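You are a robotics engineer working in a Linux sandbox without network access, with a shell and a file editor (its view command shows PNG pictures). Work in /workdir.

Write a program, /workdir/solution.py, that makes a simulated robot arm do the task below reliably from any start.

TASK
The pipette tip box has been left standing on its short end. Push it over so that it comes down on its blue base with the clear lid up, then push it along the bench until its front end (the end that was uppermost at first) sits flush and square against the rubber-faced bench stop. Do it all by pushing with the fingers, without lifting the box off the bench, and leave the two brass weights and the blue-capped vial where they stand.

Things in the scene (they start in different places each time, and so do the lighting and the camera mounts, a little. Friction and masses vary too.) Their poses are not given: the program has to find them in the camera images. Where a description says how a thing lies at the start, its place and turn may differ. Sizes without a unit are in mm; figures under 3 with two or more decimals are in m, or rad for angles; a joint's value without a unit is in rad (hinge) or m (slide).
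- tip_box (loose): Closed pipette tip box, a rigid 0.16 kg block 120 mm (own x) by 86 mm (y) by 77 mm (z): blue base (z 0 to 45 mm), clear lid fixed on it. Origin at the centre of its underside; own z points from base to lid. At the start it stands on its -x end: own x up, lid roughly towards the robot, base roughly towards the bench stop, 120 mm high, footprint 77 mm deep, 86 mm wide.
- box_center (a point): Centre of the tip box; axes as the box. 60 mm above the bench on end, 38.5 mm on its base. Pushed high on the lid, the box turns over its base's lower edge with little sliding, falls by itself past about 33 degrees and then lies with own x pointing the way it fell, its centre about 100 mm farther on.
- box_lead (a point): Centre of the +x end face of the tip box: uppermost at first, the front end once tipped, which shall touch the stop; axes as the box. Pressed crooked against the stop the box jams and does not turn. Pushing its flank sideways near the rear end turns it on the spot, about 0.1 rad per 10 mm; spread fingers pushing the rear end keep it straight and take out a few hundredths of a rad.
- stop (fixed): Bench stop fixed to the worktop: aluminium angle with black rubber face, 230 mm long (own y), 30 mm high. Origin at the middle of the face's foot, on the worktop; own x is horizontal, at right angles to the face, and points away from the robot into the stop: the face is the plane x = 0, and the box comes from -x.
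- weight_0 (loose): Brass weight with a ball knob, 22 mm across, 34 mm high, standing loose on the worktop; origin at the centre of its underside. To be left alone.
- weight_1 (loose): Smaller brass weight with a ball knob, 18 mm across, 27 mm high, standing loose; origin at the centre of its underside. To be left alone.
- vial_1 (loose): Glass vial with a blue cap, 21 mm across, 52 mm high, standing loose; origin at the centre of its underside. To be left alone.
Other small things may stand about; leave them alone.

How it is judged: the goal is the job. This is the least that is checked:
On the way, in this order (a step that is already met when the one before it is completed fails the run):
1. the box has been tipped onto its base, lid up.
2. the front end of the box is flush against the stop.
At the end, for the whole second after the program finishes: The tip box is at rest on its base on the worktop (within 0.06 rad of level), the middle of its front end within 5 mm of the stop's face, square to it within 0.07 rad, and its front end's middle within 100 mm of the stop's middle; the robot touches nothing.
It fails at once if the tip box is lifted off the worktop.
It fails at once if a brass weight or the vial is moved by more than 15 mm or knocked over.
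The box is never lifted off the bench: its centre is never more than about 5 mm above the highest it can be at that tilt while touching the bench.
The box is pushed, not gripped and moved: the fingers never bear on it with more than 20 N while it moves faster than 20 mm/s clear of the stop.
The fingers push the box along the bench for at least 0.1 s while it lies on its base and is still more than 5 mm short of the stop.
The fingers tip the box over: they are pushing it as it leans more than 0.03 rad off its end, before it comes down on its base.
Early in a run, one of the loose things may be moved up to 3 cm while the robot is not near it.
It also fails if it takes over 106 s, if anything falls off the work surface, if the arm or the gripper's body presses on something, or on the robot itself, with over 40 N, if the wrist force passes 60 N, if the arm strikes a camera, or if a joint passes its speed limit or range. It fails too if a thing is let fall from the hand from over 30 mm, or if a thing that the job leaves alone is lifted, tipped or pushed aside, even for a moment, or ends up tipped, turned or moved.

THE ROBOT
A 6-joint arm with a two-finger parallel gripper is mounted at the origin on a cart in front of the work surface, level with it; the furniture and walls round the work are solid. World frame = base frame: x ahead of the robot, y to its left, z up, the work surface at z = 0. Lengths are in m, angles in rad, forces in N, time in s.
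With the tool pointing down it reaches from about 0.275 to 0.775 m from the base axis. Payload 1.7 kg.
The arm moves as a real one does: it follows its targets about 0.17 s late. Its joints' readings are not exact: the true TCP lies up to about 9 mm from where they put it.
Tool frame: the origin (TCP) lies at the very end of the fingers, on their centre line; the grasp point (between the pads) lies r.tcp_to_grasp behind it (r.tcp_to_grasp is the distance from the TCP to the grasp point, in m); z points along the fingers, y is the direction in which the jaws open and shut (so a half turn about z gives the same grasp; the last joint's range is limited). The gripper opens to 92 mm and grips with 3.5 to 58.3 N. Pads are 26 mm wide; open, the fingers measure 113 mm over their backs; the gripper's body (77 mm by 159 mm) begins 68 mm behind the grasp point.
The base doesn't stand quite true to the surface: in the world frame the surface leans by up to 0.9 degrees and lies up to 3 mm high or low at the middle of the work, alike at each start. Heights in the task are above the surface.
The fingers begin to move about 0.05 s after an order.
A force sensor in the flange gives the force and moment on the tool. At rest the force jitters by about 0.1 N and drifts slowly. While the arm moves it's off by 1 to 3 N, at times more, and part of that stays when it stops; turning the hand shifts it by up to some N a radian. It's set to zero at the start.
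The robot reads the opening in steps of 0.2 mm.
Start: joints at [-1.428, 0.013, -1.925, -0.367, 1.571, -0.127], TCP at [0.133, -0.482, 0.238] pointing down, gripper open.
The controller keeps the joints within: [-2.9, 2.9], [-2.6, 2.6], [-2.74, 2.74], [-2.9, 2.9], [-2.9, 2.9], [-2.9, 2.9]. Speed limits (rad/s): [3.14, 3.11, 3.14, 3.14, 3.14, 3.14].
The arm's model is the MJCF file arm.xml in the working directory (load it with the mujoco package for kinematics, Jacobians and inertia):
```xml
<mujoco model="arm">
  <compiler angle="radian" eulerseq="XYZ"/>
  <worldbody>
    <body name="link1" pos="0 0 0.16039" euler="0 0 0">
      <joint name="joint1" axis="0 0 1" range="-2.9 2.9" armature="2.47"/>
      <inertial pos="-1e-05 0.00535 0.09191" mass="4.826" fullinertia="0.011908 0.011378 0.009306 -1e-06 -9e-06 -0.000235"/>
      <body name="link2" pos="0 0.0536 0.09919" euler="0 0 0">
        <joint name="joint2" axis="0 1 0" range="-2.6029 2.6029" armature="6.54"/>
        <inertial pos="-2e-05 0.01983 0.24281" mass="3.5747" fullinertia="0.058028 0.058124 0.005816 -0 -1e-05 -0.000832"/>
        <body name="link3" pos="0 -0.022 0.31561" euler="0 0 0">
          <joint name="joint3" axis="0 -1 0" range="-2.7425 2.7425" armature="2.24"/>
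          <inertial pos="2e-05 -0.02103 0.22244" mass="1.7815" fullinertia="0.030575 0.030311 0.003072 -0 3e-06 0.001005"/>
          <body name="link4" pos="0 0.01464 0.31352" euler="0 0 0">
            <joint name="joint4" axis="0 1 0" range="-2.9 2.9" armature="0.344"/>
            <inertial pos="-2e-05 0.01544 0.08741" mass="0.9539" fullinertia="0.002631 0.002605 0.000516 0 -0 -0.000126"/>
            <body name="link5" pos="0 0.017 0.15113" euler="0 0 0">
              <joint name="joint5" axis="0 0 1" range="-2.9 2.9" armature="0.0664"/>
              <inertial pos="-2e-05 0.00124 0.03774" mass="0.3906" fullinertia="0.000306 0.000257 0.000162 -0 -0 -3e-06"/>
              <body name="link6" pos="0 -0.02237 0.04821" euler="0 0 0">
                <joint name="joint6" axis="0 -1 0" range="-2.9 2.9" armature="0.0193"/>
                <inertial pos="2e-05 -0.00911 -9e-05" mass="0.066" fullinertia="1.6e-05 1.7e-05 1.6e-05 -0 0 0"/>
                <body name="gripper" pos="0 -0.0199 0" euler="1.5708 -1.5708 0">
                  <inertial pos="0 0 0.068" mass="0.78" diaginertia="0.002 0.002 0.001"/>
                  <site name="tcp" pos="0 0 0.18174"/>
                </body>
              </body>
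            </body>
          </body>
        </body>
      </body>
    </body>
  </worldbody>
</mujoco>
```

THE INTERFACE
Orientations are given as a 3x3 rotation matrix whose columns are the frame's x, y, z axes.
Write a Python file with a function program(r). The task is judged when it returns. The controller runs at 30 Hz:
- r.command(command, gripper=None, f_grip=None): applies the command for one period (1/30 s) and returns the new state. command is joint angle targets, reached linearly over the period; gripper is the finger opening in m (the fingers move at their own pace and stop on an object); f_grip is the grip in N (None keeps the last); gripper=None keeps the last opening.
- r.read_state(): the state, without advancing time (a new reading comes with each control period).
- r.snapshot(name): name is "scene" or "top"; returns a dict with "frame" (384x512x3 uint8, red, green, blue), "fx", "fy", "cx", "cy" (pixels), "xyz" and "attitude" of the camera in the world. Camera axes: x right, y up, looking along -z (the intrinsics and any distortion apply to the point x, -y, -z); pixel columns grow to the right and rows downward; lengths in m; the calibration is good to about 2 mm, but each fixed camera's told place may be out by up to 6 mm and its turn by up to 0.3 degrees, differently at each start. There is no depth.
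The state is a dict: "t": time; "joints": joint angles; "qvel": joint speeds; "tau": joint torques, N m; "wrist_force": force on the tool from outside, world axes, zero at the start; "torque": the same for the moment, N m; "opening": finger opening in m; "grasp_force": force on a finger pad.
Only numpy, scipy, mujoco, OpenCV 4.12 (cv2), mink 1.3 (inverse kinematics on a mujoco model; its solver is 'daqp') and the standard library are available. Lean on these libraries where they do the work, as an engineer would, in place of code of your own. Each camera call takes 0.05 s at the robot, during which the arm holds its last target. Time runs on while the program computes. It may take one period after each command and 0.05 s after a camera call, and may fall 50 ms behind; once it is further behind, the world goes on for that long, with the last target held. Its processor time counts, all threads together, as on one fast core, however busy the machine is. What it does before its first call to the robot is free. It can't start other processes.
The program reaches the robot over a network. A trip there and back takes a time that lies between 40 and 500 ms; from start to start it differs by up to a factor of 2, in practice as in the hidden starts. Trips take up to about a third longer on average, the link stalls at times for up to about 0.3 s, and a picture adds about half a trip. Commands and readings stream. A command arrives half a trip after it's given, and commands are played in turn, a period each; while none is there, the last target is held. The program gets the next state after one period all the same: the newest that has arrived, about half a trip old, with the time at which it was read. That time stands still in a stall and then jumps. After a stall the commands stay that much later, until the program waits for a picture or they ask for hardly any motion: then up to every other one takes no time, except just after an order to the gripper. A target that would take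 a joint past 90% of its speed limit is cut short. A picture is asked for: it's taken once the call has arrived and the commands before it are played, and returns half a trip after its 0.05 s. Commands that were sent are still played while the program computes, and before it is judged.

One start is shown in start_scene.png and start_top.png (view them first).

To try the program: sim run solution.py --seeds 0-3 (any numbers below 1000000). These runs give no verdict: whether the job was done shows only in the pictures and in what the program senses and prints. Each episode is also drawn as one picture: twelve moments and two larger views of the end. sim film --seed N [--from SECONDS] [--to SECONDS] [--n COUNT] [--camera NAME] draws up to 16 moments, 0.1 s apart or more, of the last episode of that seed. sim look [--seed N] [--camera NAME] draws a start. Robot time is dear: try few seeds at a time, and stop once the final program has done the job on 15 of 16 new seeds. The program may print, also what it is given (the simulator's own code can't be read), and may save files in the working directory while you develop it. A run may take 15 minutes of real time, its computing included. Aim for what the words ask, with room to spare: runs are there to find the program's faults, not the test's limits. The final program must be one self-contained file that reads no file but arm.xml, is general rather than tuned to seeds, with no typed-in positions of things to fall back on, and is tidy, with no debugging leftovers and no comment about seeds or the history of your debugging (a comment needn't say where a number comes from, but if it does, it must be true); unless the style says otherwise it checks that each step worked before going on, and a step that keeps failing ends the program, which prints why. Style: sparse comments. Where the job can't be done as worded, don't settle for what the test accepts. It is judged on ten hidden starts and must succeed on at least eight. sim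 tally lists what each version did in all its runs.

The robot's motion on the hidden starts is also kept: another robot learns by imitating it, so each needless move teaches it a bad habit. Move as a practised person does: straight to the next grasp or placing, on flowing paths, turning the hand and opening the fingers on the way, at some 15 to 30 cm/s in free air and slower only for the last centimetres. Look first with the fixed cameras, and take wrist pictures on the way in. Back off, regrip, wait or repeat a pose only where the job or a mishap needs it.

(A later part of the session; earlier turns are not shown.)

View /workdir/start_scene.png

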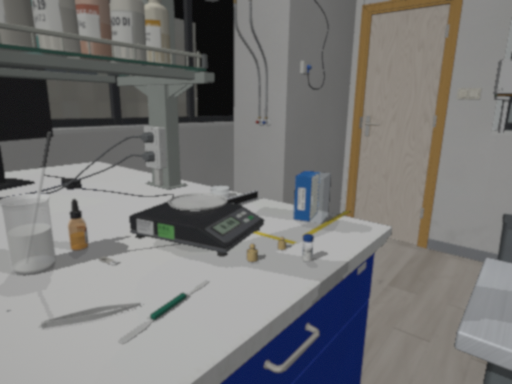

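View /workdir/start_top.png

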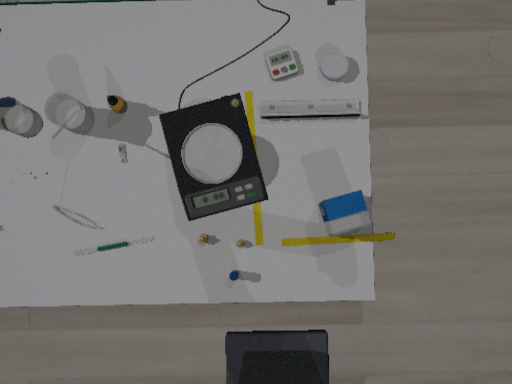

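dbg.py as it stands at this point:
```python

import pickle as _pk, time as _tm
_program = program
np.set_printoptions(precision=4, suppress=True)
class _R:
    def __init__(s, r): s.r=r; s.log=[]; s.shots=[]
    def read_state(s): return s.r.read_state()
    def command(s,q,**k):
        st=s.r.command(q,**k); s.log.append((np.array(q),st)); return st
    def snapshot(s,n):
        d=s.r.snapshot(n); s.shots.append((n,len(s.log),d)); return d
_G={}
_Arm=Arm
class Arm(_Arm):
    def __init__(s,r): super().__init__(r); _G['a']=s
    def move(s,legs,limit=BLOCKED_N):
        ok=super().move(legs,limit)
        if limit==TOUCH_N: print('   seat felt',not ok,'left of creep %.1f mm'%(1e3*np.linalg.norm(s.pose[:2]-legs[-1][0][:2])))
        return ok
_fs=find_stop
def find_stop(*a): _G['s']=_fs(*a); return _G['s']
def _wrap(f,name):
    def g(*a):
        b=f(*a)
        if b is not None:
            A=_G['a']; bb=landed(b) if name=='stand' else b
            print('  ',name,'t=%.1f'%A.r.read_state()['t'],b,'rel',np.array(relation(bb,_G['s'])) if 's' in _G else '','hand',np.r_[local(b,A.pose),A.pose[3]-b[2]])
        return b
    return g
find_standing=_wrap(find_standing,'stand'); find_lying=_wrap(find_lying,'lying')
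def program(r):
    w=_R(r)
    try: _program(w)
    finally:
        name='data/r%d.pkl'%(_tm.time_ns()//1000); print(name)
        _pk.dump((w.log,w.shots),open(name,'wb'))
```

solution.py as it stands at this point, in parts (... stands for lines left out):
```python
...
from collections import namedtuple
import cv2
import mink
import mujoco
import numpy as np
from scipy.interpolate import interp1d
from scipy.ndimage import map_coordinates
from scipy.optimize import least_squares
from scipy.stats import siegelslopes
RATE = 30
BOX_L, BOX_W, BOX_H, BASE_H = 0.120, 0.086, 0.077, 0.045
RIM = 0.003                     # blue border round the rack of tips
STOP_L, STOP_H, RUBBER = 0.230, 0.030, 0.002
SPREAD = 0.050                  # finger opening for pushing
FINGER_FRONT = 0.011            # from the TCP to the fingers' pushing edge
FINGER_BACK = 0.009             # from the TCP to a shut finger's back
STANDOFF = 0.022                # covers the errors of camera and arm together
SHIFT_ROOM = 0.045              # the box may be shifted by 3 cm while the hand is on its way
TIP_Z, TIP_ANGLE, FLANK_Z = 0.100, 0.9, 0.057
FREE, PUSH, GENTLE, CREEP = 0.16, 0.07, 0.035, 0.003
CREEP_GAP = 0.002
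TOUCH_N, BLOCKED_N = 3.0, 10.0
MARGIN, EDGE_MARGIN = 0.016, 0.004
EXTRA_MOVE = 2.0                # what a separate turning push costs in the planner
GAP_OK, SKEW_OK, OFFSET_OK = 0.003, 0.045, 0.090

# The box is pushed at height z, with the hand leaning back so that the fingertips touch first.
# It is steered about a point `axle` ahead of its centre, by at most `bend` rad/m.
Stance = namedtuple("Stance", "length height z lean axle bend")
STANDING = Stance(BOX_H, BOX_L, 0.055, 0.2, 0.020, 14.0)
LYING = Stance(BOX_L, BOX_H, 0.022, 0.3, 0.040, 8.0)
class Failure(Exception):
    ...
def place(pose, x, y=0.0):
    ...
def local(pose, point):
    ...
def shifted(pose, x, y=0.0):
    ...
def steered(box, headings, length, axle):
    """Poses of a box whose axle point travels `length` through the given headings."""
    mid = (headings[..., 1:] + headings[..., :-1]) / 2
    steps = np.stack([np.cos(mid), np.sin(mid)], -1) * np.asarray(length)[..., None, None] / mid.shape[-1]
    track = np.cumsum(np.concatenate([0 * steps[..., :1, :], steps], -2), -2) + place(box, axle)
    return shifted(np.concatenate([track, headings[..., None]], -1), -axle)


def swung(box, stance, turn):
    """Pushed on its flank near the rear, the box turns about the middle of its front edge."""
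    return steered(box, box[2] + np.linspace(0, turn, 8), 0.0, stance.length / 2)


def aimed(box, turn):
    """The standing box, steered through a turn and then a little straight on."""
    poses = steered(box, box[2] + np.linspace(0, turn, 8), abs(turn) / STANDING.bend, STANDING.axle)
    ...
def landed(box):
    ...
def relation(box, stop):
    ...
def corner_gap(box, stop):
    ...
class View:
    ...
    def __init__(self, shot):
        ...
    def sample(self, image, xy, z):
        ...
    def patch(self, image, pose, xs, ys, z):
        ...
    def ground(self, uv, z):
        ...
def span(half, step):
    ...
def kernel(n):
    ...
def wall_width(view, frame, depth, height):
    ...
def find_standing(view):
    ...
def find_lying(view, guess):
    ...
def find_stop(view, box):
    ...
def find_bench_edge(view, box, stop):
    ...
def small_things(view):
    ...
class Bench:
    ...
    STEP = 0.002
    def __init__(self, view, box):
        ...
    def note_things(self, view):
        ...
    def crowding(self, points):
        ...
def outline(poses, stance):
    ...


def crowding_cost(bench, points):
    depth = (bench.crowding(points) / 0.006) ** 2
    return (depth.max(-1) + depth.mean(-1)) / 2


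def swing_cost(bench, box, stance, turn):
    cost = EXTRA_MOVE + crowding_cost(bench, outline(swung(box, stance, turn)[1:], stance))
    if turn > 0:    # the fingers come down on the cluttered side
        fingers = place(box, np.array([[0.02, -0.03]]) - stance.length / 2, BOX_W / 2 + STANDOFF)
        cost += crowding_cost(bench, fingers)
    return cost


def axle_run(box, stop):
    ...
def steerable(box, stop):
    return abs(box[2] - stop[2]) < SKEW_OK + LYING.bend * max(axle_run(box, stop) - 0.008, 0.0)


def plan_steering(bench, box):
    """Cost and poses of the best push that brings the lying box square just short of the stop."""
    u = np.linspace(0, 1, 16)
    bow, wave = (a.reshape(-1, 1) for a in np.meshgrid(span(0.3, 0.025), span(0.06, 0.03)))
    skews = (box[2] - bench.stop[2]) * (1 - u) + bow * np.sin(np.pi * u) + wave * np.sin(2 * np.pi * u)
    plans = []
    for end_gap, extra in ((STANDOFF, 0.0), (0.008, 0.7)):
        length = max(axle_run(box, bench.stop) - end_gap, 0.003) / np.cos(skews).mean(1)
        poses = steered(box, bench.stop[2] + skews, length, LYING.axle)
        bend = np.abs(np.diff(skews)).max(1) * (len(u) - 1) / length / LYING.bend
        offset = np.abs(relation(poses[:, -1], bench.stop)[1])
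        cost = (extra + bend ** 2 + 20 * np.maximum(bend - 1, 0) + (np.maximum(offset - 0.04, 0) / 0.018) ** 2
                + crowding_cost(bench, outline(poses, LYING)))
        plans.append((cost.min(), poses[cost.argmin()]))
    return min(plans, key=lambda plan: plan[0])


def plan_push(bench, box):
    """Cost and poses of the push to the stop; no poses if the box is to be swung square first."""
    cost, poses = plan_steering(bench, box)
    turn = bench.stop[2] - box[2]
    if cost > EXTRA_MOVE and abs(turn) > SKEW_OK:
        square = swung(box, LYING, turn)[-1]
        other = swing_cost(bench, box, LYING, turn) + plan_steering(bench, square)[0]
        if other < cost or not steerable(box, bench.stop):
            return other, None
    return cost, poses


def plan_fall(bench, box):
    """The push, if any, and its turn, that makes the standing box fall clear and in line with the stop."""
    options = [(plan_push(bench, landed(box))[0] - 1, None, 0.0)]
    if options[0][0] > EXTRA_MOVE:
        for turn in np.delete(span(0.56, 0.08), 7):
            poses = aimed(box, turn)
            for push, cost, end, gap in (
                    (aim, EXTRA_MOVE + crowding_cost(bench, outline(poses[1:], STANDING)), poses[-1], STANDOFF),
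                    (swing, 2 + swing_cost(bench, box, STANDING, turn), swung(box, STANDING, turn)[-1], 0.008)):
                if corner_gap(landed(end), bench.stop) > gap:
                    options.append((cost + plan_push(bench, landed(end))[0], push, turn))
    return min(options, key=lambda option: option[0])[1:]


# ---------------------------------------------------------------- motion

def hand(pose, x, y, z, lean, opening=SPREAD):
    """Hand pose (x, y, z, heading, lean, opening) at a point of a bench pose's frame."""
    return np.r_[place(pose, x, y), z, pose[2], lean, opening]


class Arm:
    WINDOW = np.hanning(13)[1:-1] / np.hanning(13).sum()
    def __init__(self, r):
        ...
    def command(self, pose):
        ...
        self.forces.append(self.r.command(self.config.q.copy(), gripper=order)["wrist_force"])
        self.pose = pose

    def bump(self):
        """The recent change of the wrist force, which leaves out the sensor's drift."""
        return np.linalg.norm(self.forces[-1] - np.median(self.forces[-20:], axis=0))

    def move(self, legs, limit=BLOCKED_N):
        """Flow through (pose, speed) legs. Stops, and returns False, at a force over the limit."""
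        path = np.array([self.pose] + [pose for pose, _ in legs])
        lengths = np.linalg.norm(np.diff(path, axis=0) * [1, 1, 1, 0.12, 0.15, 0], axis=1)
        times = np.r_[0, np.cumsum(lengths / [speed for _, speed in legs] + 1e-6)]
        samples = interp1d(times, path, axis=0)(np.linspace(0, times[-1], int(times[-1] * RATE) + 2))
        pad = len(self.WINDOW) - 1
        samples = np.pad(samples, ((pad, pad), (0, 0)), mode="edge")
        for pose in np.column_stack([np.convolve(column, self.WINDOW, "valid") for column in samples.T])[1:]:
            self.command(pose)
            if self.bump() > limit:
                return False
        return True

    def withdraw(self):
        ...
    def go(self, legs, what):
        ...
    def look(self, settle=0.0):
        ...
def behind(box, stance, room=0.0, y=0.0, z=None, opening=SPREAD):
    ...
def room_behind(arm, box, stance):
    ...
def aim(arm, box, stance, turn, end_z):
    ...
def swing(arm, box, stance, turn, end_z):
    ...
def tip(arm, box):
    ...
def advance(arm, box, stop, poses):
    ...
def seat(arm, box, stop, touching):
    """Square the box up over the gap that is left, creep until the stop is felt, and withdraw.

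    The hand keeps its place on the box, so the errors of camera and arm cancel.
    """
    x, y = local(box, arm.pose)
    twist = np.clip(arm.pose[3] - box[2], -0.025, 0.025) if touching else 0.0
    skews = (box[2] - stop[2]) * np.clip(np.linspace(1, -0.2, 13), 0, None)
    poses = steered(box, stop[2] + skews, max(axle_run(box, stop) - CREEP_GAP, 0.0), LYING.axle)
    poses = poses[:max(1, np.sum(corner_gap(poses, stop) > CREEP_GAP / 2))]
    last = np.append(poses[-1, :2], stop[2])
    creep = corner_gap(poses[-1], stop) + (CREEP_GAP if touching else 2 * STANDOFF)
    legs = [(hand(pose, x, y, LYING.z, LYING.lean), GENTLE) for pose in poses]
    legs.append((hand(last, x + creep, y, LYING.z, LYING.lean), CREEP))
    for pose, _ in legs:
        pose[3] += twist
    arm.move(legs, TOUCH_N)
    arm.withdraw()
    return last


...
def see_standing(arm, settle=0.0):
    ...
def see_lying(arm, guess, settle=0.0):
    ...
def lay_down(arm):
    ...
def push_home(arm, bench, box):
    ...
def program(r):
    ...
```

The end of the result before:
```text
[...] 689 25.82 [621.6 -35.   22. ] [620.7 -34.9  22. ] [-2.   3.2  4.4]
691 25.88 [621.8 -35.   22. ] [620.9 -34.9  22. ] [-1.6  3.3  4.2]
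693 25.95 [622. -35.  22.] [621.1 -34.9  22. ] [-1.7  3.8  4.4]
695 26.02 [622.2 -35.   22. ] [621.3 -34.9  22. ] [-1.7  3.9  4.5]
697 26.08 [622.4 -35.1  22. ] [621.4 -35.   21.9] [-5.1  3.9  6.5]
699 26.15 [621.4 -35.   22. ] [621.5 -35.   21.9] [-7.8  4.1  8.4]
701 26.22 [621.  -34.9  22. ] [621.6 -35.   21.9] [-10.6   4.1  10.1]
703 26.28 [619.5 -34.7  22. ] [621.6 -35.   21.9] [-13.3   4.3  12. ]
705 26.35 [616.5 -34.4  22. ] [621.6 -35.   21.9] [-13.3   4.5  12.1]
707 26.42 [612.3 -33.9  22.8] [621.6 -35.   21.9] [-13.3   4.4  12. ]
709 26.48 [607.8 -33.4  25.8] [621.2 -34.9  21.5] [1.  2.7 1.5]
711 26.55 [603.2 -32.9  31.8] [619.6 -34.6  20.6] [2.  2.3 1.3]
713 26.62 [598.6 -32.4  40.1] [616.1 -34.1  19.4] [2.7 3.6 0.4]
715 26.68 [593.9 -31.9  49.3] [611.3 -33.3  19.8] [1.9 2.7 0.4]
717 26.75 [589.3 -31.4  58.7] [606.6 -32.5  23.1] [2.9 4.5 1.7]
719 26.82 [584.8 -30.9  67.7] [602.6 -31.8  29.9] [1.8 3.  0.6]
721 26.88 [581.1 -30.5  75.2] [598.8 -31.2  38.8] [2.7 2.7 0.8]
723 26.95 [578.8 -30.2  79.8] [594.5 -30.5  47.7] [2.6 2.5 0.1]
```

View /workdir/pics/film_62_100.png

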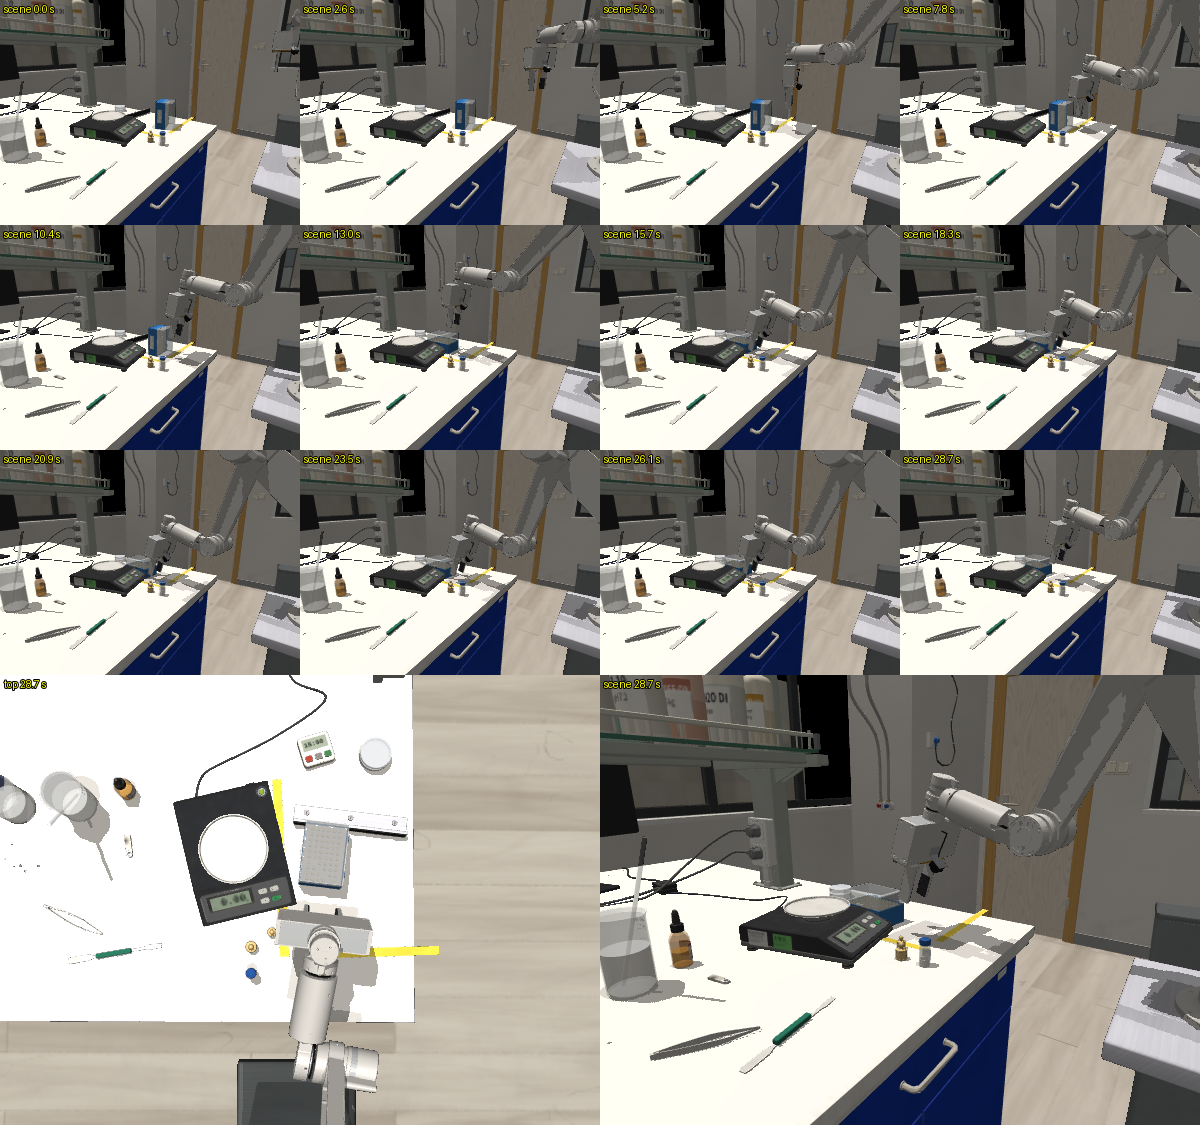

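```bash
cd /workdir; python3 - <<'E'
s=open('solution.py').read()
def rep(a,b):
    global s
    assert s.count(a)==1,a; s=s.replace(a,b)
rep('TOUCH_N, BLOCKED_N = 3.0, 10.0','TOUCH_N, SLIDE_N, BLOCKED_N = 3.0, 4.0, 15.0\nSWING_AXLE = 0.053              # pushed on its flank, the box turns about a point this far ahead of its centre')
rep('''def swung(box, stance, turn):
    """Pushed on its flank near the rear, the box turns about the middle of its front edge."""
    return steered(box, box[2] + np.linspace(0, turn, 8), 0.0, stance.length / 2)''','''def swung(box, turn):
    return steered(box, box[2] + np.linspace(0, turn, 8), 0.0, SWING_AXLE)''')
s=s.replace('swung(box, stance, turn)','swung(box, turn)').replace('swung(box, LYING, turn)','swung(box, turn)').replace('swung(box, STANDING, turn)','swung(box, turn)')
rep('''    def move(self, legs, limit=BLOCKED_N):
        """Flow through (pose, speed) legs. Stops, and returns False, at a force over the limit."""''','''    def move(self, legs, limit=BLOCKED_N, last_limit=None):
        """Flow through (pose, speed) legs; stop and return False at a bump. The last leg may have its own limit."""''')
rep('''        for pose in np.column_stack([np.convolve(column, self.WINDOW, "valid") for column in samples.T])[1:]:
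            self.command(pose)
''','''        samples = np.column_stack([np.convolve(column, self.WINDOW, "valid") for column in samples.T])
        for i, pose in enumerate(samples[1:]):
            self.command(pose)
            if last_limit and i > times[-2] * RATE + pad:
                limit = last_limit
''')
rep('arm.move(legs, TOUCH_N)','arm.move(legs, last_limit=TOUCH_N if touching else TOUCH_N + SLIDE_N)')
open('solution.py','w').write(s)
d=open('dbg.py').read()
d=d.replace("def move(s,legs,limit=BLOCKED_N):","def move(s,legs,limit=BLOCKED_N,last_limit=None):").replace("move(legs,limit)","move(legs,limit,last_limit)").replace("limit==TOUCH_N","last_limit")
open('dbg.py','w').write(d)
E
cat solution.py dbg.py > dev.py; for s in 100 5 200-201 202-203; do sim run dev.py --seeds $s > o$s.txt & done; wait; cat o100.txt o5.txt o200-201.txt o202-203.txt
```

```text
seed 100: ran (18.4 s, 0.33 s of it while the program computed)
  peaks (forces smoothed over 0.04 s; joint_speed as a share of its limit): {'wrist_N': 20.01, 'joint_speed': 0.41}
  printed:
       stand t=0.2 [ 0.5484 -0.0785  0.3309] rel  hand [-0.5236 -0.2463 -1.6319]
       stand t=4.8 [ 0.5585 -0.0591  0.3281] rel [0.0422 0.0835 0.439 ] hand [-0.1103 -0.0154  0.0028]
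    turning the standing box by -0.48 rad so that it falls clear
       stand t=8.7 [ 0.5492 -0.0396  0.    ] rel [0.0395 0.0521 0.1109] hand [-0.0636  0.0164 -0.1519]
       lying t=11.8 [ 0.6473 -0.0395  0.0016] rel [0.04   0.0522 0.1125] hand [-0.0926  0.0001 -0.0016]
       lying t=13.9 [ 0.6592 -0.0382 -0.0579] rel [0.028  0.0513 0.053 ] hand [-0.0656  0.001  -0.0015]
       seat felt True left of creep 1.2 mm
       lying t=17.1 [ 0.6876 -0.0392 -0.1102] rel [-0.0003  0.0503  0.0007] hand [-0.1101  0.0017 -0.0022]
    front end: gap -0.3 mm, skew +0.001 rad, +50 mm off the middle
    done: the box lies flush against the stop
    data/r1799214669368881.pkl
seed 100 drawn, picture: /workdir/pics/film_70_100.png
1 run
seed 5: ran (16.57 s, 0.15 s of it while the program computed)
  peaks (forces smoothed over 0.04 s; joint_speed as a share of its limit): {'wrist_N': 13.19, 'joint_speed': 0.34}
  printed:
       stand t=0.2 [ 0.4412 -0.0494 -0.0728] rel  hand [-0.2757 -0.4535 -1.2282]
       stand t=4.7 [ 0.415  -0.0372 -0.0774] rel [ 0.1909  0.0265 -0.021 ] hand [-0.0674 -0.0105  0.0046]
       lying t=7.6 [ 0.5144 -0.0451 -0.0813] rel [ 0.1897  0.0261 -0.0249] hand [-0.0942 -0.0002  0.0039]
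       lying t=11.8 [ 0.6771 -0.0577 -0.0593] rel [ 0.0265  0.0239 -0.0029] hand [-0.0665  0.0002  0.0029]
       seat felt True left of creep 0.1 mm
       lying t=15.2 [ 0.7046 -0.0594 -0.0538] rel [-0.001   0.0241  0.0026] hand [-0.1106  0.0003  0.0003]
    front end: gap -1.0 mm, skew +0.003 rad, +24 mm off the middle
    done: the box lies flush against the stop
    data/r1799214662702584.pkl
seed 5 drawn, picture: /workdir/pics/film_71_5.png
1 run
seed 200: ran (15.16 s, 0.15 s of it while the program computed)
  peaks (forces smoothed over 0.04 s; joint_speed as a share of its limit): {'wrist_N': 13.88, 'joint_speed': 0.32}
  printed:
       stand t=0.2 [ 0.496  -0.1287 -0.0737] rel  hand [-0.3358 -0.3787 -1.2273]
       stand t=4.5 [ 0.4934 -0.1021 -0.0737] rel [ 0.1039 -0.0338  0.0041] hand [-0.09   -0.0263  0.    ]
       lying t=7.6 [ 0.593  -0.1087 -0.0721] rel [ 0.1026 -0.0329  0.0057] hand [-0.0943 -0.0006 -0.0016]
       lying t=10.6 [ 0.6672 -0.1135 -0.076 ] rel [ 0.0282 -0.0321  0.0018] hand [-0.0648 -0.0004 -0.0018]
       seat felt True left of creep 0.9 mm
       lying t=13.8 [ 0.6956 -0.1157 -0.077 ] rel [-0.0002 -0.0322  0.0008] hand [-0.1089 -0.0001 -0.0026]
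    front end: gap -0.2 mm, skew +0.001 rad, -32 mm off the middle
    done: the box lies flush against the stop
    data/r1799214663276973.pkl
seed 201: ran (15.86 s, 0.15 s of it while the program computed)
  peaks (forces smoothed over 0.04 s; joint_speed as a share of its limit): {'wrist_N': 14.46, 'joint_speed': 0.3}
  printed:
       stand t=0.2 [ 0.5047 -0.0461  0.1767] rel  hand [-0.4422 -0.3635 -1.4777]
       stand t=4.8 [ 0.4951 -0.0654  0.1799] rel [0.1155 0.0476 0.1592] hand [-0.0816  0.0175 -0.0031]
       lying t=8.0 [ 0.5933 -0.0472  0.1765] rel [0.1141 0.0479 0.1558] hand [-0.0944 -0.0006  0.0033]
       lying t=11.2 [ 0.6814 -0.0359  0.0156] rel [ 0.0251  0.0478 -0.0051] hand [-0.0679  0.0006  0.0051]
       seat felt True left of creep 0.3 mm
       lying t=14.5 [ 0.7078 -0.036   0.0255] rel [-0.0012  0.0477  0.0048] hand [-0.1124  0.0013  0.0003]
    front end: gap -1.2 mm, skew +0.005 rad, +48 mm off the middle
    done: the box lies flush against the stop
    data/r1799214662600182.pkl
seed 200 drawn, picture: /workdir/pics/film_69_200.png
seed 201 drawn, picture: /workdir/pics/film_69_201.png
2 run
seed 202: ran (15.59 s, 0.14 s of it while the program computed)
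  peaks (forces smoothed over 0.04 s; joint_speed as a share of its limit): {'wrist_N': 16.75, 'joint_speed': 0.28}
  printed:
       stand t=0.2 [ 0.4929 -0.1384  0.1345] rel  hand [-0.4024 -0.2919 -1.4355]
       stand t=4.5 [ 0.4767 -0.1243  0.1362] rel [ 0.1381 -0.0087  0.0899] hand [-0.0803 -0.0161 -0.0017]
       lying t=7.6 [ 0.5762 -0.1106  0.1372] rel [ 0.1361 -0.0084  0.0908] hand [-0.095   0.0001 -0.0009]
       lying t=11.1 [ 0.6907 -0.0955  0.0487] rel [ 0.0208 -0.004   0.0023] hand [-0.0722 -0.0008 -0.0023]
       seat felt True left of creep 0.9 mm
       lying t=14.2 [ 0.7117 -0.0945  0.0472] rel [-0.0002 -0.004   0.0008] hand [-0.1163 -0.0005 -0.0031]
    front end: gap -0.2 mm, skew +0.001 rad, -4 mm off the middle
    done: the box lies flush against the stop
    data/r1799214663983486.pkl
seed 203: ran (16.02 s, 0.12 s of it while the program computed)
  peaks (forces smoothed over 0.04 s; joint_speed as a share of its limit): {'wrist_N': 16.62, 'joint_speed': 0.31}
  printed:
       stand t=0.2 [ 0.4712 -0.1045  0.    ] rel  hand [-0.338  -0.3771 -1.301 ]
       stand t=4.5 [ 0.4919 -0.1031  0.    ] rel [ 0.1388 -0.0423  0.0636] hand [-0.1152 -0.0014  0.    ]
       lying t=7.7 [ 0.5909 -0.1025  0.0002] rel [ 0.1383 -0.0417  0.0638] hand [-0.0936 -0.0006 -0.0002]
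       lying t=11.3 [ 0.7018 -0.103  -0.0619] rel [ 0.0275 -0.0389  0.0017] hand [-0.0655 -0.0002 -0.0017]
       seat felt True left of creep 0.4 mm
       lying t=14.7 [ 0.7298 -0.1047 -0.0643] rel [-0.0006 -0.039  -0.0007] hand [-0.1096 -0.0001 -0.001 ]
    front end: gap -0.6 mm, skew -0.001 rad, -39 mm off the middle
    done: the box lies flush against the stop
    data/r1799214664056928.pkl
seed 202 drawn, picture: /workdir/pics/film_68_202.png
seed 203 drawn, picture: /workdir/pics/film_68_203.png
2 run
```

```bash
cd /workdir; python3 - <<'E'
s=open('solution.py').read()
def rep(a,b):
    global s
    assert s.count(a)==1,a; s=s.replace(a,b)
rep('''def swing_cost''','''def aim_cost(bench, poses):
    fingers = place(poses[:, None], -BOX_H / 2 - STANDOFF, np.array([-SPREAD, SPREAD]) / 2)
    return EXTRA_MOVE + crowding_cost(bench, outline(poses[1:], STANDING)) + crowding_cost(bench, fingers)


def swing_cost''')
i=s.index('def plan_fall'); j=s.index('# ---------------------------------------------------------------- motion')
s=s[:i]+'''def plan_fall(bench, box):
    """The push (None, aim or swing) and the turn that make the standing box fall clear and in line."""
    direct = plan_push(bench, landed(box))[0] - EXTRA_MOVE / 2
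    options = [(direct, None, 0.0)]
    if direct > EXTRA_MOVE:
        turns = span(0.56, 0.08)
        for turn in turns[turns != 0]:
            poses = aimed(box, turn)
            for push, cost, end, least_gap in (
                    (aim, aim_cost(bench, poses), poses[-1], STANDOFF),
                    (swing, EXTRA_MOVE + swing_cost(bench, box, STANDING, turn), swung(box, turn)[-1], LEAST_GAP)):
                if corner_gap(landed(end), bench.stop) > least_gap:
                    options.append((cost + plan_push(bench, landed(end))[0], push, turn))
    return min(options, key=lambda option: option[0])[1:]


'''+s[j:]
rep('CREEP_GAP = 0.002','CREEP_GAP, LEAST_GAP = 0.002, 0.008')
rep('max(axle_run(box, stop) - 0.008','max(axle_run(box, stop) - LEAST_GAP')
rep('(0.008, 0.7)','(LEAST_GAP, 0.7)')
open('solution.py','w').write(s)
E
python3 t1.py | head -8; awk 'length>120' solution.py; cat solution.py
```

```text
2 [0.145 0.1   0.448] aim turn -0.56 cost 2.4 [0.022 0.03  0.   ] 0.17 0.15
7 [0.155 0.077 0.363] aim turn -0.48 cost 0.0 [0.022 0.012 0.   ] 0.18 0.15
9 [0.078 0.067 0.219] aim turn -0.24 cost 0.0 [0.022 0.036 0.   ] 0.18 0.13
21 [0.11  0.098 0.227] aim turn -0.40 cost 0.2 [0.022 0.042 0.   ] 0.17 0.14
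"""Tip the pipette tip box onto its base and push it flush against the bench stop.

Poses on the bench are (x, y, heading). The box's is that of its centre, heading the way
it falls; the stop's is that of the middle of its face, heading into the stop.
"""
from collections import namedtuple

import cv2
import mink
import mujoco
import numpy as np
from scipy.interpolate import interp1d
from scipy.ndimage import map_coordinates
from scipy.optimize import least_squares
from scipy.stats import siegelslopes

RATE = 30
BOX_L, BOX_W, BOX_H, BASE_H = 0.120, 0.086, 0.077, 0.045
RIM = 0.003                     # blue border round the rack of tips
STOP_L, STOP_H, RUBBER = 0.230, 0.030, 0.002

SPREAD = 0.050                  # finger opening for pushing
FINGER_FRONT = 0.011            # from the TCP to the fingers' pushing edge
FINGER_BACK = 0.009             # from the TCP to a shut finger's back
STANDOFF = 0.022                # covers the errors of camera and arm together
SHIFT_ROOM = 0.045              # the box may be shifted by 3 cm while the hand is on its way
TIP_Z, TIP_ANGLE, FLANK_Z = 0.100, 0.9, 0.057
FREE, PUSH, GENTLE, CREEP = 0.16, 0.07, 0.035, 0.003
CREEP_GAP, LEAST_GAP = 0.002, 0.008
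TOUCH_N, SLIDE_N, BLOCKED_N = 3.0, 4.0, 15.0
SWING_AXLE = 0.053              # pushed on its flank, the box turns about a point this far ahead of its centre
MARGIN, EDGE_MARGIN = 0.016, 0.004
EXTRA_MOVE = 2.0                # what a separate turning push costs in the planner
GAP_OK, SKEW_OK, OFFSET_OK = 0.003, 0.045, 0.090

# The box is pushed at height z, with the hand leaning back so that the fingertips touch first.
# It is steered about a point `axle` ahead of its centre, by at most `bend` rad/m.
Stance = namedtuple("Stance", "length height z lean axle bend")
STANDING = Stance(BOX_H, BOX_L, 0.055, 0.2, 0.020, 14.0)
LYING = Stance(BOX_L, BOX_H, 0.022, 0.3, 0.040, 8.0)


class Failure(Exception):
    pass


# ---------------------------------------------------------------- geometry

def place(pose, x, y=0.0):
    """World position of the point (x, y) of a pose's frame."""
    c, s = np.cos(pose[..., 2]), np.sin(pose[..., 2])
    return np.stack([pose[..., 0] + c * x - s * y, pose[..., 1] + s * x + c * y], -1)


def local(pose, point):
    """A world position in a pose's frame."""
    c, s = np.cos(pose[..., 2]), np.sin(pose[..., 2])
    dx, dy = point[..., 0] - pose[..., 0], point[..., 1] - pose[..., 1]
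    return c * dx + s * dy, c * dy - s * dx


def shifted(pose, x, y=0.0):
    return np.concatenate([place(pose, x, y), pose[..., 2:]], -1)


def steered(box, headings, length, axle):
    """Poses of a box whose axle point travels `length` through the given headings."""
    mid = (headings[..., 1:] + headings[..., :-1]) / 2
    steps = np.stack([np.cos(mid), np.sin(mid)], -1) * np.asarray(length)[..., None, None] / mid.shape[-1]
    track = np.cumsum(np.concatenate([0 * steps[..., :1, :], steps], -2), -2) + place(box, axle)
    return shifted(np.concatenate([track, headings[..., None]], -1), -axle)


def swung(box, turn):
    return steered(box, box[2] + np.linspace(0, turn, 8), 0.0, SWING_AXLE)


def aimed(box, turn):
    """The standing box, steered through a turn and then a little straight on."""
    poses = steered(box, box[2] + np.linspace(0, turn, 8), abs(turn) / STANDING.bend, STANDING.axle)
    return np.vstack([poses, shifted(poses[-1], 0.005)])


def landed(box):
    return shifted(box, (BOX_H + BOX_L) / 2)


def relation(box, stop):
    """Gap, sideways offset and skew of the lying box's front end at the stop."""
    x, y = local(stop, place(box, BOX_L / 2))
    return -x, y, box[..., 2] - stop[2]


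def corner_gap(box, stop):
    gap, _, skew = relation(box, stop)
    return gap - BOX_W / 2 * np.abs(np.sin(skew))


# ---------------------------------------------------------------- vision

class View:
    """A picture from the top camera."""

    def __init__(self, shot):
        self.rgb = shot["frame"].astype(np.float32)
        self.grey = self.rgb.mean(2)
        self.blue = self.rgb[..., 2] - self.rgb[..., 0]
        self.focal = np.array([shot["fx"], shot["fy"]])
        self.centre = np.array([shot["cx"], shot["cy"]])
        self.eye = np.asarray(shot["xyz"])
        self.rot = np.asarray(shot["attitude"]) * [1, -1, -1]

    def sample(self, image, xy, z):
        p = (np.concatenate([xy, np.full_like(xy[..., :1], z)], -1) - self.eye) @ self.rot
        uv = p[..., :2] / p[..., 2:] * self.focal + self.centre
        return map_coordinates(image, [uv[..., 1], uv[..., 0]], order=1, mode="nearest")

    def patch(self, image, pose, xs, ys, z):
        """The image on a grid of a pose's frame at height z; rows run along xs."""
        return self.sample(image, place(pose, xs[:, None], ys[None, :]), z)

    def ground(self, uv, z):
        ray = np.append((uv - self.centre) / self.focal, 1.0) @ self.rot.T
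        return self.eye[:2] + ray[:2] * (z - self.eye[2]) / ray[2]


def span(half, step):
    n = int(round(half / step))
    return np.arange(-n, n + 1) * step


def kernel(n):
    return cv2.getStructuringElement(cv2.MORPH_ELLIPSE, (n, n))


def wall_width(view, frame, depth, height):
    """How wide the wall `depth` ahead of a frame looks in the plane of its top; 0 if it is hidden."""
    return max(local(frame, view.eye)[0] - depth, 0.0) * height / view.eye[2]


def find_standing(view):
    """The box on end, from the outline of its blue base; None if there is none."""
    hue = view.blue / (view.rgb[..., 2] + view.rgb[..., 0] + 20)
    mask = cv2.morphologyEx((hue > 0.2).astype(np.uint8), cv2.MORPH_OPEN, kernel(7))
    count, _, stats, middles = cv2.connectedComponentsWithStats(mask)
    grid = span(0.07, 0.0005)
    for i in range(1, count):
        if stats[i, cv2.CC_STAT_AREA] < 400:
            continue
        near = np.append(view.ground(middles[i], BOX_L), 0.0)
        face = (view.patch(hue, near, grid, grid, BOX_L) > 0.22).astype(np.uint8)
        contours = cv2.findContours(cv2.morphologyEx(face, cv2.MORPH_OPEN, kernel(13)),
                                    cv2.RETR_LIST, cv2.CHAIN_APPROX_SIMPLE)[0]
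        contour = max(contours, key=cv2.contourArea)
        middle, size, angle = cv2.minAreaRect(grid[contour[:, 0, ::-1]].astype(np.float32))
        if np.abs(np.sort(size) - [BASE_H + 0.005, BOX_W + 0.005]).max() < 0.016:
            heading = np.radians(angle) + (np.pi / 2 if size[0] > size[1] else 0.0)
            base = np.append(near[:2] + middle, (heading + np.pi / 2) % np.pi - np.pi / 2)
            front, left, right = (wall_width(view, base + [0, 0, turn], depth / 2, BOX_L)
                                  for turn, depth in ((0, BASE_H), (np.pi / 2, BOX_W), (-np.pi / 2, BOX_W)))
            return shifted(base, (BASE_H - BOX_H - front) / 2, (right - left) / 2)
    return None


def find_lying(view, guess):
    """The box on its base, from the blue rim under its lid; None if there is none near the guess."""
    ridge = cv2.morphologyEx(cv2.GaussianBlur(view.blue, (0, 0), 0.6), cv2.MORPH_TOPHAT, kernel(7))
    step = 0.002
    xs, ys = span(BOX_L / 2 + 0.05, step), span(BOX_W / 2 + 0.05, step)
    ring = np.zeros((len(span(BOX_L / 2, step)), len(span(BOX_W / 2, step))), np.float32)
    ring[[0, 1, -2, -1]] = ring[:, [0, 1, -2, -1]] = 1
    best = -1.0
    for turn in span(0.36, 0.03):
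        frame = guess + [0, 0, turn]
        seen = view.patch(np.minimum(ridge, 25), frame, xs, ys, BASE_H * 0.8)
        _, score, _, (j, i) = cv2.minMaxLoc(cv2.matchTemplate(seen, ring, cv2.TM_CCOEFF_NORMED))
        if score > best:
            best, box = score, shifted(frame, xs[i + len(ring) // 2], ys[j + ring.shape[1] // 2])
    if best < 0.3:
        return None

    across = span(0.007, 0.0005)
    for _ in range(2):
        points, sides, reaches = [], [], []
        for side, (depth, width) in enumerate([(BOX_L, BOX_W), (BOX_W, BOX_L)] * 2):
            frame = box + [0, 0, side * np.pi / 2]
            reach = (depth - RIM + wall_width(view, frame, depth / 2, BASE_H)) / 2
            along = span(width / 2 - 0.008, 0.004)
            band = view.patch(ridge, frame, reach + across, along, BASE_H)
            weight = np.maximum(band - 0.5 * band.max(0), 0) + 1e-6
            clear = band.max(0) > 8
            points.append(place(frame, reach + across @ weight / weight.sum(0), along)[clear])
            sides += [side * np.pi / 2] * clear.sum()
            reaches += [reach] * clear.sum()
        points, turns = np.vstack(points), np.outer(sides, [0, 0, 1])
        box = least_squares(lambda pose: local(pose + turns, points)[0] - reaches, box,
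                            loss="soft_l1", f_scale=0.0007, x_scale=[1, 1, 20]).x
    return box


def find_stop(view, box):
    """The stop, from the black strip of its rubber face somewhere beyond the box."""
    shade = np.log(view.grey + 10)
    step = 0.002
    xs, ys = span(0.16, step) + 0.30, span(0.30, step)
    best = 0.0
    for heading in span(0.3, 0.015):
        frame = np.append(box[:2], heading)
        seen = view.patch(shade, frame, xs, ys, STOP_H)
        strip = np.clip(np.minimum(seen[:-8], seen[8:]) - seen[4:-4], 0, 0.6)
        _, score, _, (j, i) = cv2.minMaxLoc(cv2.blur(strip, (int(STOP_L / step), 1)))
        if score > best:
            best, stop = score, shifted(frame, xs[i + 4], ys[j])
    if best < 0.25:
        raise Failure("the bench stop is not in sight")

    # The strip's far edge, against the aluminium, is the one that shadows leave sharp.
    xs, ys = span(0.008, 0.0002), span(STOP_L / 2 - 0.012, 0.002)
    edge = []
    for profile in view.patch(view.grey, stop, xs, ys, STOP_H).T:
        low = profile.argmin()
        rise = np.maximum.accumulate(profile[low:low + 25])
        edge.append(np.interp((rise[0] + rise[-1]) / 2, rise, xs[low:low + 25]))
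    slope, offset = siegelslopes(edge, ys)
    return shifted(stop, offset - RUBBER) - [0, 0, np.arctan(slope)]


def find_bench_edge(view, box, stop):
    """The bench's side edge, to the right of the stop, as a pose that heads along it."""
    xs, ys = span(0.22, 0.01), -np.arange(0.08, 0.25, 0.002)
    best = -np.inf
    for heading in span(0.1, 0.01):
        frame = np.array([(box[0] + stop[0]) / 2, stop[1], heading])
        seen = view.patch(view.grey, frame, xs, ys, 0.0)
        drop = np.percentile(seen[:, :-4] - seen[:, 4:], 35, axis=0)
        if drop.max() > best:
            best, edge = drop.max(), shifted(frame, 0.0, ys[drop.argmax() + 2])
    return edge


def small_things(view):
    """Mask of the vial's cap and the brass weights; brass is redder than the yellow tape."""
    white = np.percentile(view.rgb[::4, ::4], 80, axis=(0, 1))
    red, green, blue = np.moveaxis(cv2.GaussianBlur(view.rgb, (0, 0), 0.7) / white, 2, 0)
    brass = (red - blue > 0.25 * red) & (red - green > 0.2 * (red - blue))
    mask = cv2.morphologyEx((brass | (view.blue > 30)).astype(np.uint8), cv2.MORPH_OPEN, kernel(3))
    _, labels, stats, _ = cv2.connectedComponentsWithStats(mask)
    small = (stats[:, 2:4].max(1) < 18) & (stats[:, cv2.CC_STAT_AREA] > 12)
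    return cv2.dilate(small[labels].astype(np.uint8), kernel(3))


class Bench:
    """The stop, and how much room there is at each point on the way to it."""

    STEP = 0.002

    def __init__(self, view, box):
        self.stop = find_stop(view, box)
        self.frame = np.append((box[:2] + self.stop[:2]) / 2, 0.0)
        self.grid = span(0.34, self.STEP)
        self.points = place(self.frame, self.grid[:, None], self.grid[None, :])
        self.to_edge = local(find_bench_edge(view, box, self.stop), self.points)[1]
        self.open = (self.to_edge > 0.01) & (local(self.stop, self.points)[0] < -0.012)

        # Large black things, such as the balance.
        light = view.sample(view.rgb.max(2), self.points, STOP_H)
        black, white = np.percentile(light[self.open], [2, 75])
        dark = (light < black + 0.27 * (white - black)) & self.open
        dark = cv2.morphologyEx(dark.astype(np.uint8), cv2.MORPH_OPEN, kernel(3))
        taken = np.zeros_like(dark)
        for contour in cv2.findContours(dark, cv2.RETR_EXTERNAL, cv2.CHAIN_APPROX_SIMPLE)[0]:
            hull = cv2.convexHull(contour)
            if cv2.contourArea(hull) * self.STEP ** 2 > BOX_W * BOX_H:
                cv2.fillConvexPoly(taken, hull, 1)
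        self.taken = taken.astype(bool)
        self.note_things(view)

    def note_things(self, view):
        self.taken |= (view.sample(small_things(view).astype(np.float32), self.points, STOP_H) > 0.5) & self.open
        outside, inside = (cv2.distanceTransform(m.astype(np.uint8), cv2.DIST_L2, 5) for m in (~self.taken, self.taken))
        self.room = np.minimum((outside - inside) * self.STEP - MARGIN, self.to_edge - EDGE_MARGIN)

    def crowding(self, points):
        """How far the worst of some points (second last axis) reaches into the margins."""
        index = np.rint((points - self.frame[:2] - self.grid[0]) / self.STEP).astype(int)
        index = np.clip(index, 0, len(self.grid) - 1)
        return np.maximum(-self.room[index[..., 0], index[..., 1]].min(-1), 0.0)


# ---------------------------------------------------------------- planning

def outline(poses, stance):
    """Points along the flanks and the front of the box."""
    flank, front = np.linspace(-0.5, 0.5, 8), np.linspace(-0.5, 0.5, 6)
    x = np.r_[flank, flank, np.full(6, 0.5)] * stance.length
    y = np.r_[np.full(8, 0.5), np.full(8, -0.5), front] * BOX_W
    return place(poses[..., None, :], x, y)


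def crowding_cost(bench, points):
    depth = (bench.crowding(points) / 0.006) ** 2
    return (depth.max(-1) + depth.mean(-1)) / 2


def aim_cost(bench, poses):
    fingers = place(poses[:, None], -BOX_H / 2 - STANDOFF, np.array([-SPREAD, SPREAD]) / 2)
    return EXTRA_MOVE + crowding_cost(bench, outline(poses[1:], STANDING)) + crowding_cost(bench, fingers)


def swing_cost(bench, box, stance, turn):
    cost = EXTRA_MOVE + crowding_cost(bench, outline(swung(box, turn)[1:], stance))
    if turn > 0:    # the fingers come down on the cluttered side
        fingers = place(box, np.array([[0.02, -0.03]]) - stance.length / 2, BOX_W / 2 + STANDOFF)
        cost += crowding_cost(bench, fingers)
    return cost


def axle_run(box, stop):
    """How far the lying box's axle point has to go, square to the stop."""
    return -local(stop, place(box, LYING.axle))[0] - (BOX_L / 2 - LYING.axle)


def steerable(box, stop):
    return abs(box[2] - stop[2]) < SKEW_OK + LYING.bend * max(axle_run(box, stop) - LEAST_GAP, 0.0)


def plan_steering(bench, box):
    """Cost and poses of the best push that brings the lying box square just short of the stop."""
    u = np.linspace(0, 1, 16)
    bow, wave = (a.reshape(-1, 1) for a in np.meshgrid(span(0.3, 0.025), span(0.06, 0.03)))
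    skews = (box[2] - bench.stop[2]) * (1 - u) + bow * np.sin(np.pi * u) + wave * np.sin(2 * np.pi * u)
    plans = []
    for end_gap, extra in ((STANDOFF, 0.0), (LEAST_GAP, 0.7)):
        length = max(axle_run(box, bench.stop) - end_gap, 0.003) / np.cos(skews).mean(1)
        poses = steered(box, bench.stop[2] + skews, length, LYING.axle)
        bend = np.abs(np.diff(skews)).max(1) * (len(u) - 1) / length / LYING.bend
        offset = np.abs(relation(poses[:, -1], bench.stop)[1])
        cost = (extra + bend ** 2 + 20 * np.maximum(bend - 1, 0) + (np.maximum(offset - 0.04, 0) / 0.018) ** 2
                + crowding_cost(bench, outline(poses, LYING)))
        plans.append((cost.min(), poses[cost.argmin()]))
    return min(plans, key=lambda plan: plan[0])


def plan_push(bench, box):
    """Cost and poses of the push to the stop; no poses if the box is to be swung square first."""
    cost, poses = plan_steering(bench, box)
    turn = bench.stop[2] - box[2]
    if cost > EXTRA_MOVE and abs(turn) > SKEW_OK:
        square = swung(box, turn)[-1]
        other = swing_cost(bench, box, LYING, turn) + plan_steering(bench, square)[0]
        if other < cost or not steerable(box, bench.stop):
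            return other, None
    return cost, poses


def plan_fall(bench, box):
    """The push (None, aim or swing) and the turn that make the standing box fall clear and in line."""
    direct = plan_push(bench, landed(box))[0] - EXTRA_MOVE / 2
    options = [(direct, None, 0.0)]
    if direct > EXTRA_MOVE:
        turns = span(0.56, 0.08)
        for turn in turns[turns != 0]:
            poses = aimed(box, turn)
            for push, cost, end, least_gap in (
                    (aim, aim_cost(bench, poses), poses[-1], STANDOFF),
                    (swing, EXTRA_MOVE + swing_cost(bench, box, STANDING, turn), swung(box, turn)[-1], LEAST_GAP)):
                if corner_gap(landed(end), bench.stop) > least_gap:
                    options.append((cost + plan_push(bench, landed(end))[0], push, turn))
    return min(options, key=lambda option: option[0])[1:]


# ---------------------------------------------------------------- motion

def hand(pose, x, y, z, lean, opening=SPREAD):
    """Hand pose (x, y, z, heading, lean, opening) at a point of a bench pose's frame."""
    return np.r_[place(pose, x, y), z, pose[2], lean, opening]


class Arm:
    WINDOW = np.hanning(13)[1:-1] / np.hanning(13).sum()

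    def __init__(self, r):
        self.config = mink.Configuration(mujoco.MjModel.from_xml_path("arm.xml"))
        self.task = mink.FrameTask("tcp", "site", position_cost=1.0, orientation_cost=0.3)
        self.r = r
        state = r.read_state()
        self.forces = [state["wrist_force"]]
        self.config.update(state["joints"])
        tcp = self.config.get_transform_frame_to_world("tcp", "site")
        jaw = tcp.rotation().as_matrix()[:, 1]
        self.flip = np.sign(jaw[1])
        self.pose = np.r_[tcp.translation(), np.arctan(-jaw[0] / jaw[1]), 0.0, state["opening"]]

    def command(self, pose):
        heading, lean, opening = pose[3:]
        # Close in, leaning back would fold the wrist against the arm's base.
        lean = min(lean, (np.hypot(*pose[:2]) - 0.345) / 0.2)
        z = np.array([np.cos(heading) * np.sin(lean), np.sin(heading) * np.sin(lean), -np.cos(lean)])
        y = np.array([-np.sin(heading), np.cos(heading), 0.0]) * self.flip
        turn = mink.SO3.from_matrix(np.column_stack([np.cross(y, z), y, z]))
        self.task.set_target(mink.SE3.from_rotation_and_translation(turn, pose[:3]))
        for _ in range(2):
            self.config.integrate_inplace(mink.solve_ik(self.config, [self.task], 1.0, "daqp", damping=1e-6), 1.0)
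        order = opening if abs(opening - self.pose[5]) > 1e-7 else None
        self.forces.append(self.r.command(self.config.q.copy(), gripper=order)["wrist_force"])
        self.pose = pose

    def bump(self):
        """The recent change of the wrist force, which leaves out the sensor's drift."""
        return np.linalg.norm(self.forces[-1] - np.median(self.forces[-20:], axis=0))

    def move(self, legs, limit=BLOCKED_N, last_limit=None):
        """Flow through (pose, speed) legs; stop and return False at a bump. The last leg may have its own limit."""
        path = np.array([self.pose] + [pose for pose, _ in legs])
        lengths = np.linalg.norm(np.diff(path, axis=0) * [1, 1, 1, 0.12, 0.15, 0], axis=1)
        times = np.r_[0, np.cumsum(lengths / [speed for _, speed in legs] + 1e-6)]
        samples = interp1d(times, path, axis=0)(np.linspace(0, times[-1], int(times[-1] * RATE) + 2))
        pad = len(self.WINDOW) - 1
        samples = np.pad(samples, ((pad, pad), (0, 0)), mode="edge")
        samples = np.column_stack([np.convolve(column, self.WINDOW, "valid") for column in samples.T])
        for i, pose in enumerate(samples[1:]):
            self.command(pose)
            if last_limit and i > times[-2] * RATE + pad:
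                limit = last_limit
            if self.bump() > limit:
                return False
        return True

    def withdraw(self):
        """Take the load off at once, then go back and up."""
        here, z, rest = self.pose[[0, 1, 3]], self.pose[2], self.pose[4:]
        self.command(hand(here, -0.001, 0, z, *rest))
        self.move([(hand(here, -0.015, 0, z, *rest), PUSH), (hand(here, -0.045, 0, z + 0.06, *rest), FREE)], np.inf)

    def go(self, legs, what):
        if not self.move(legs):
            self.withdraw()
            raise Failure(f"the hand met something while {what}")

    def look(self, settle=0.0):
        for _ in range(round(settle * RATE)):
            self.command(self.pose)
        return View(self.r.snapshot("top"))


def behind(box, stance, room=0.0, y=0.0, z=None, opening=SPREAD):
    """The hand with its fingers `room` behind the box's rear face."""
    return hand(box, -stance.length / 2 - FINGER_FRONT - room, y, z or stance.z, stance.lean, opening)


def room_behind(arm, box, stance):
    """Where to line up behind the box: no farther back than the fingers need to go."""
    if arm.pose[2] > stance.height:
        return STANDOFF
    return np.clip(-stance.length / 2 - FINGER_FRONT - local(box, arm.pose)[0], STANDOFF / 2, STANDOFF)


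def aim(arm, box, stance, turn, end_z):
    """Turn the standing box by steering it with a push too low to tip it."""
    poses = aimed(box, turn)
    arm.go([(behind(box, stance, room_behind(arm, box, stance)), FREE)]
           + [(behind(pose, stance), PUSH) for pose in poses]
           + [(behind(poses[-1], stance, STANDOFF / 2), PUSH), (behind(poses[-1], stance, STANDOFF, z=end_z), FREE)],
           "steering the standing box")
    return poses[-1]


def swing(arm, box, stance, turn, end_z):
    """Turn the box on the spot with shut fingers on its flank, and come round behind it."""
    poses = swung(box, turn)
    x = 0.016 - stance.length / 2
    flank, wide = np.sign(turn) * (BOX_W / 2 + FINGER_BACK + np.array([0, STANDOFF]))
    room = room_behind(arm, box, stance)
    legs = [(behind(box, stance, room, z=arm.pose[2]), FREE)] if arm.pose[2] < FLANK_Z else []
    legs += [(behind(box, stance, room, wide, max(FLANK_Z, arm.pose[2] - 0.04), 0.0), FREE),
             (hand(box, x, wide, FLANK_Z, stance.lean, 0.0), FREE)]
    legs += [(hand(pose, x, flank, FLANK_Z, stance.lean, 0.0), PUSH) for pose in poses]
    legs += [(hand(poses[-1], x - 0.005, wide, FLANK_Z, stance.lean, 0.0), PUSH),
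             (behind(poses[-1], stance, STANDOFF, wide, FLANK_Z, 0.0), FREE),
             (behind(poses[-1], stance, STANDOFF, z=end_z), FREE)]
    arm.go(legs, "swinging the box")
    return poses[-1]


def tip(arm, box):
    """Follow a point high on the lid as the box turns over its lower edge, then draw back."""
    hinge = shifted(box, BOX_H / 2)
    start = hand(hinge, -BOX_H - FINGER_FRONT - room_behind(arm, box, STANDING), 0, TIP_Z, 0.0)
    arc = [hand(hinge, TIP_Z * np.sin(a) - BOX_H * np.cos(a) - FINGER_FRONT, 0,
                TIP_Z * np.cos(a) + BOX_H * np.sin(a), LYING.lean * a / 2) for a in np.linspace(0, TIP_ANGLE, 12)]
    arm.go([(start, FREE)] + [(pose, PUSH) for pose in arc]
           + [(behind(landed(box), LYING, STANDOFF, z=arc[-1][2]), FREE)], "tipping the box")


def advance(arm, box, stop, poses):
    """Steer the lying box along the plan, as near to the stop as is safe without seeing it."""
    poses = interp1d(np.linspace(0, 1, len(poses)), poses, axis=0)(np.linspace(0, 1, 60))
    safe = poses[corner_gap(poses, stop) > STANDOFF - 0.002]
    if not len(safe):
        safe = [shifted(box, corner_gap(box, stop) - STANDOFF + 0.002)]
    arm.go([(behind(box, LYING, room_behind(arm, box, LYING)), FREE)]
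           + [(behind(pose, LYING), PUSH) for pose in safe], "pushing the box")
    return safe[-1]


def seat(arm, box, stop, touching):
    """Square the box up over the gap that is left, creep until the stop is felt, and withdraw.

    The hand keeps its place on the box, so the errors of camera and arm cancel.
    """
    x, y = local(box, arm.pose)
    twist = np.clip(arm.pose[3] - box[2], -0.025, 0.025) if touching else 0.0
    skews = (box[2] - stop[2]) * np.clip(np.linspace(1, -0.2, 13), 0, None)
    poses = steered(box, stop[2] + skews, max(axle_run(box, stop) - CREEP_GAP, 0.0), LYING.axle)
    poses = poses[:max(1, np.sum(corner_gap(poses, stop) > CREEP_GAP / 2))]
    last = np.append(poses[-1, :2], stop[2])
    creep = corner_gap(poses[-1], stop) + (CREEP_GAP if touching else 2 * STANDOFF)
    legs = [(hand(pose, x, y, LYING.z, LYING.lean), GENTLE) for pose in poses]
    legs.append((hand(last, x + creep, y, LYING.z, LYING.lean), CREEP))
    for pose, _ in legs:
        pose[3] += twist
    arm.move(legs, last_limit=TOUCH_N if touching else TOUCH_N + SLIDE_N)
    arm.withdraw()
    return last


# ---------------------------------------------------------------- the job

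def see_standing(arm, settle=0.0):
    for _ in range(3):
        view = arm.look(settle)
        box = find_standing(view)
        if box is not None:
            return view, box
    raise Failure("no box standing on its end is in sight")


def see_lying(arm, guess, settle=0.0):
    for _ in range(3):
        box = find_lying(arm.look(settle), guess)
        if box is not None:
            return box
    raise Failure("the box is not to be seen lying on its base")


def lay_down(arm):
    view, box = see_standing(arm)
    bench = Bench(view, box)
    for attempt in range(3):
        ready = hand(box, -BOX_H / 2 - FINGER_FRONT - SHIFT_ROOM, 0, TIP_Z, 0.0)
        away = arm.pose - ready
        via = ready + ([0, 0, 0.04, 0, 0, 0] if attempt else away * 0.03 / np.linalg.norm(away[:3]))
        arm.go([(via, FREE), (ready, PUSH)], "going to the box")
        view, box = see_standing(arm, 0.2)
        bench.note_things(view)
        for _ in range(2):
            push, turn = plan_fall(bench, box)
            if push is None:
                break
            print(f"turning the standing box by {turn:+.2f} rad so that it falls clear")
            push(arm, box, STANDING, turn, TIP_Z)
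            _, box = see_standing(arm)
        if bench.crowding(outline(landed(box), LYING)) > MARGIN + 0.003 or corner_gap(landed(box), bench.stop) < 0:
            raise Failure("there is no room for the box to fall")
        tip(arm, box)
        view = arm.look()
        standing = find_standing(view)
        if standing is None:
            lying = find_lying(view, landed(box))
            return bench, see_lying(arm, landed(box), 0.2) if lying is None else lying
        box = standing
    raise Failure("the box would not tip over")


def push_home(arm, bench, box):
    stop = bench.stop
    for _ in range(5):
        poses = plan_push(bench, box)[1]
        if poses is None:
            print(f"swinging the box by {stop[2] - box[2]:+.2f} rad")
            box = see_lying(arm, swing(arm, box, LYING, stop[2] - box[2], LYING.z))
            if not steerable(box, stop):
                continue
            poses = plan_steering(bench, box)[1]
        before, box = box, see_lying(arm, advance(arm, box, stop, poses), 0.25)
        if not steerable(box, stop):
            continue
        box = see_lying(arm, seat(arm, box, stop, touching=local(before, box)[0] > 0.002))
        gap, offset, skew = relation(box, stop)
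        print(f"front end: gap {gap * 1e3:.1f} mm, skew {skew:+.3f} rad, {offset * 1e3:+.0f} mm off the middle")
        if abs(offset) > OFFSET_OK:
            raise Failure("the box has come to the stop too far from its middle")
        if gap < GAP_OK and abs(skew) < SKEW_OK:
            return
    raise Failure("the box would not sit flush against the stop")


def program(r):
    arm = Arm(r)
    try:
        push_home(arm, *lay_down(arm))
        print("done: the box lies flush against the stop")
    except Failure as failure:
        print(f"stopped: {failure}")
Traceback (most recent call last):
  File "/workdir/t1.py", line 11, in <module>
    f=landed(b if push is None else aimed(b,turn)[-1] if push is aim else swung(b,STANDING,turn)[-1]); areas.append((B.taken.sum(),n))
                                                                          ~~~~~^^^^^^^^^^^^^^^^^
TypeError: swung() takes 2 positional arguments but 3 were given
```

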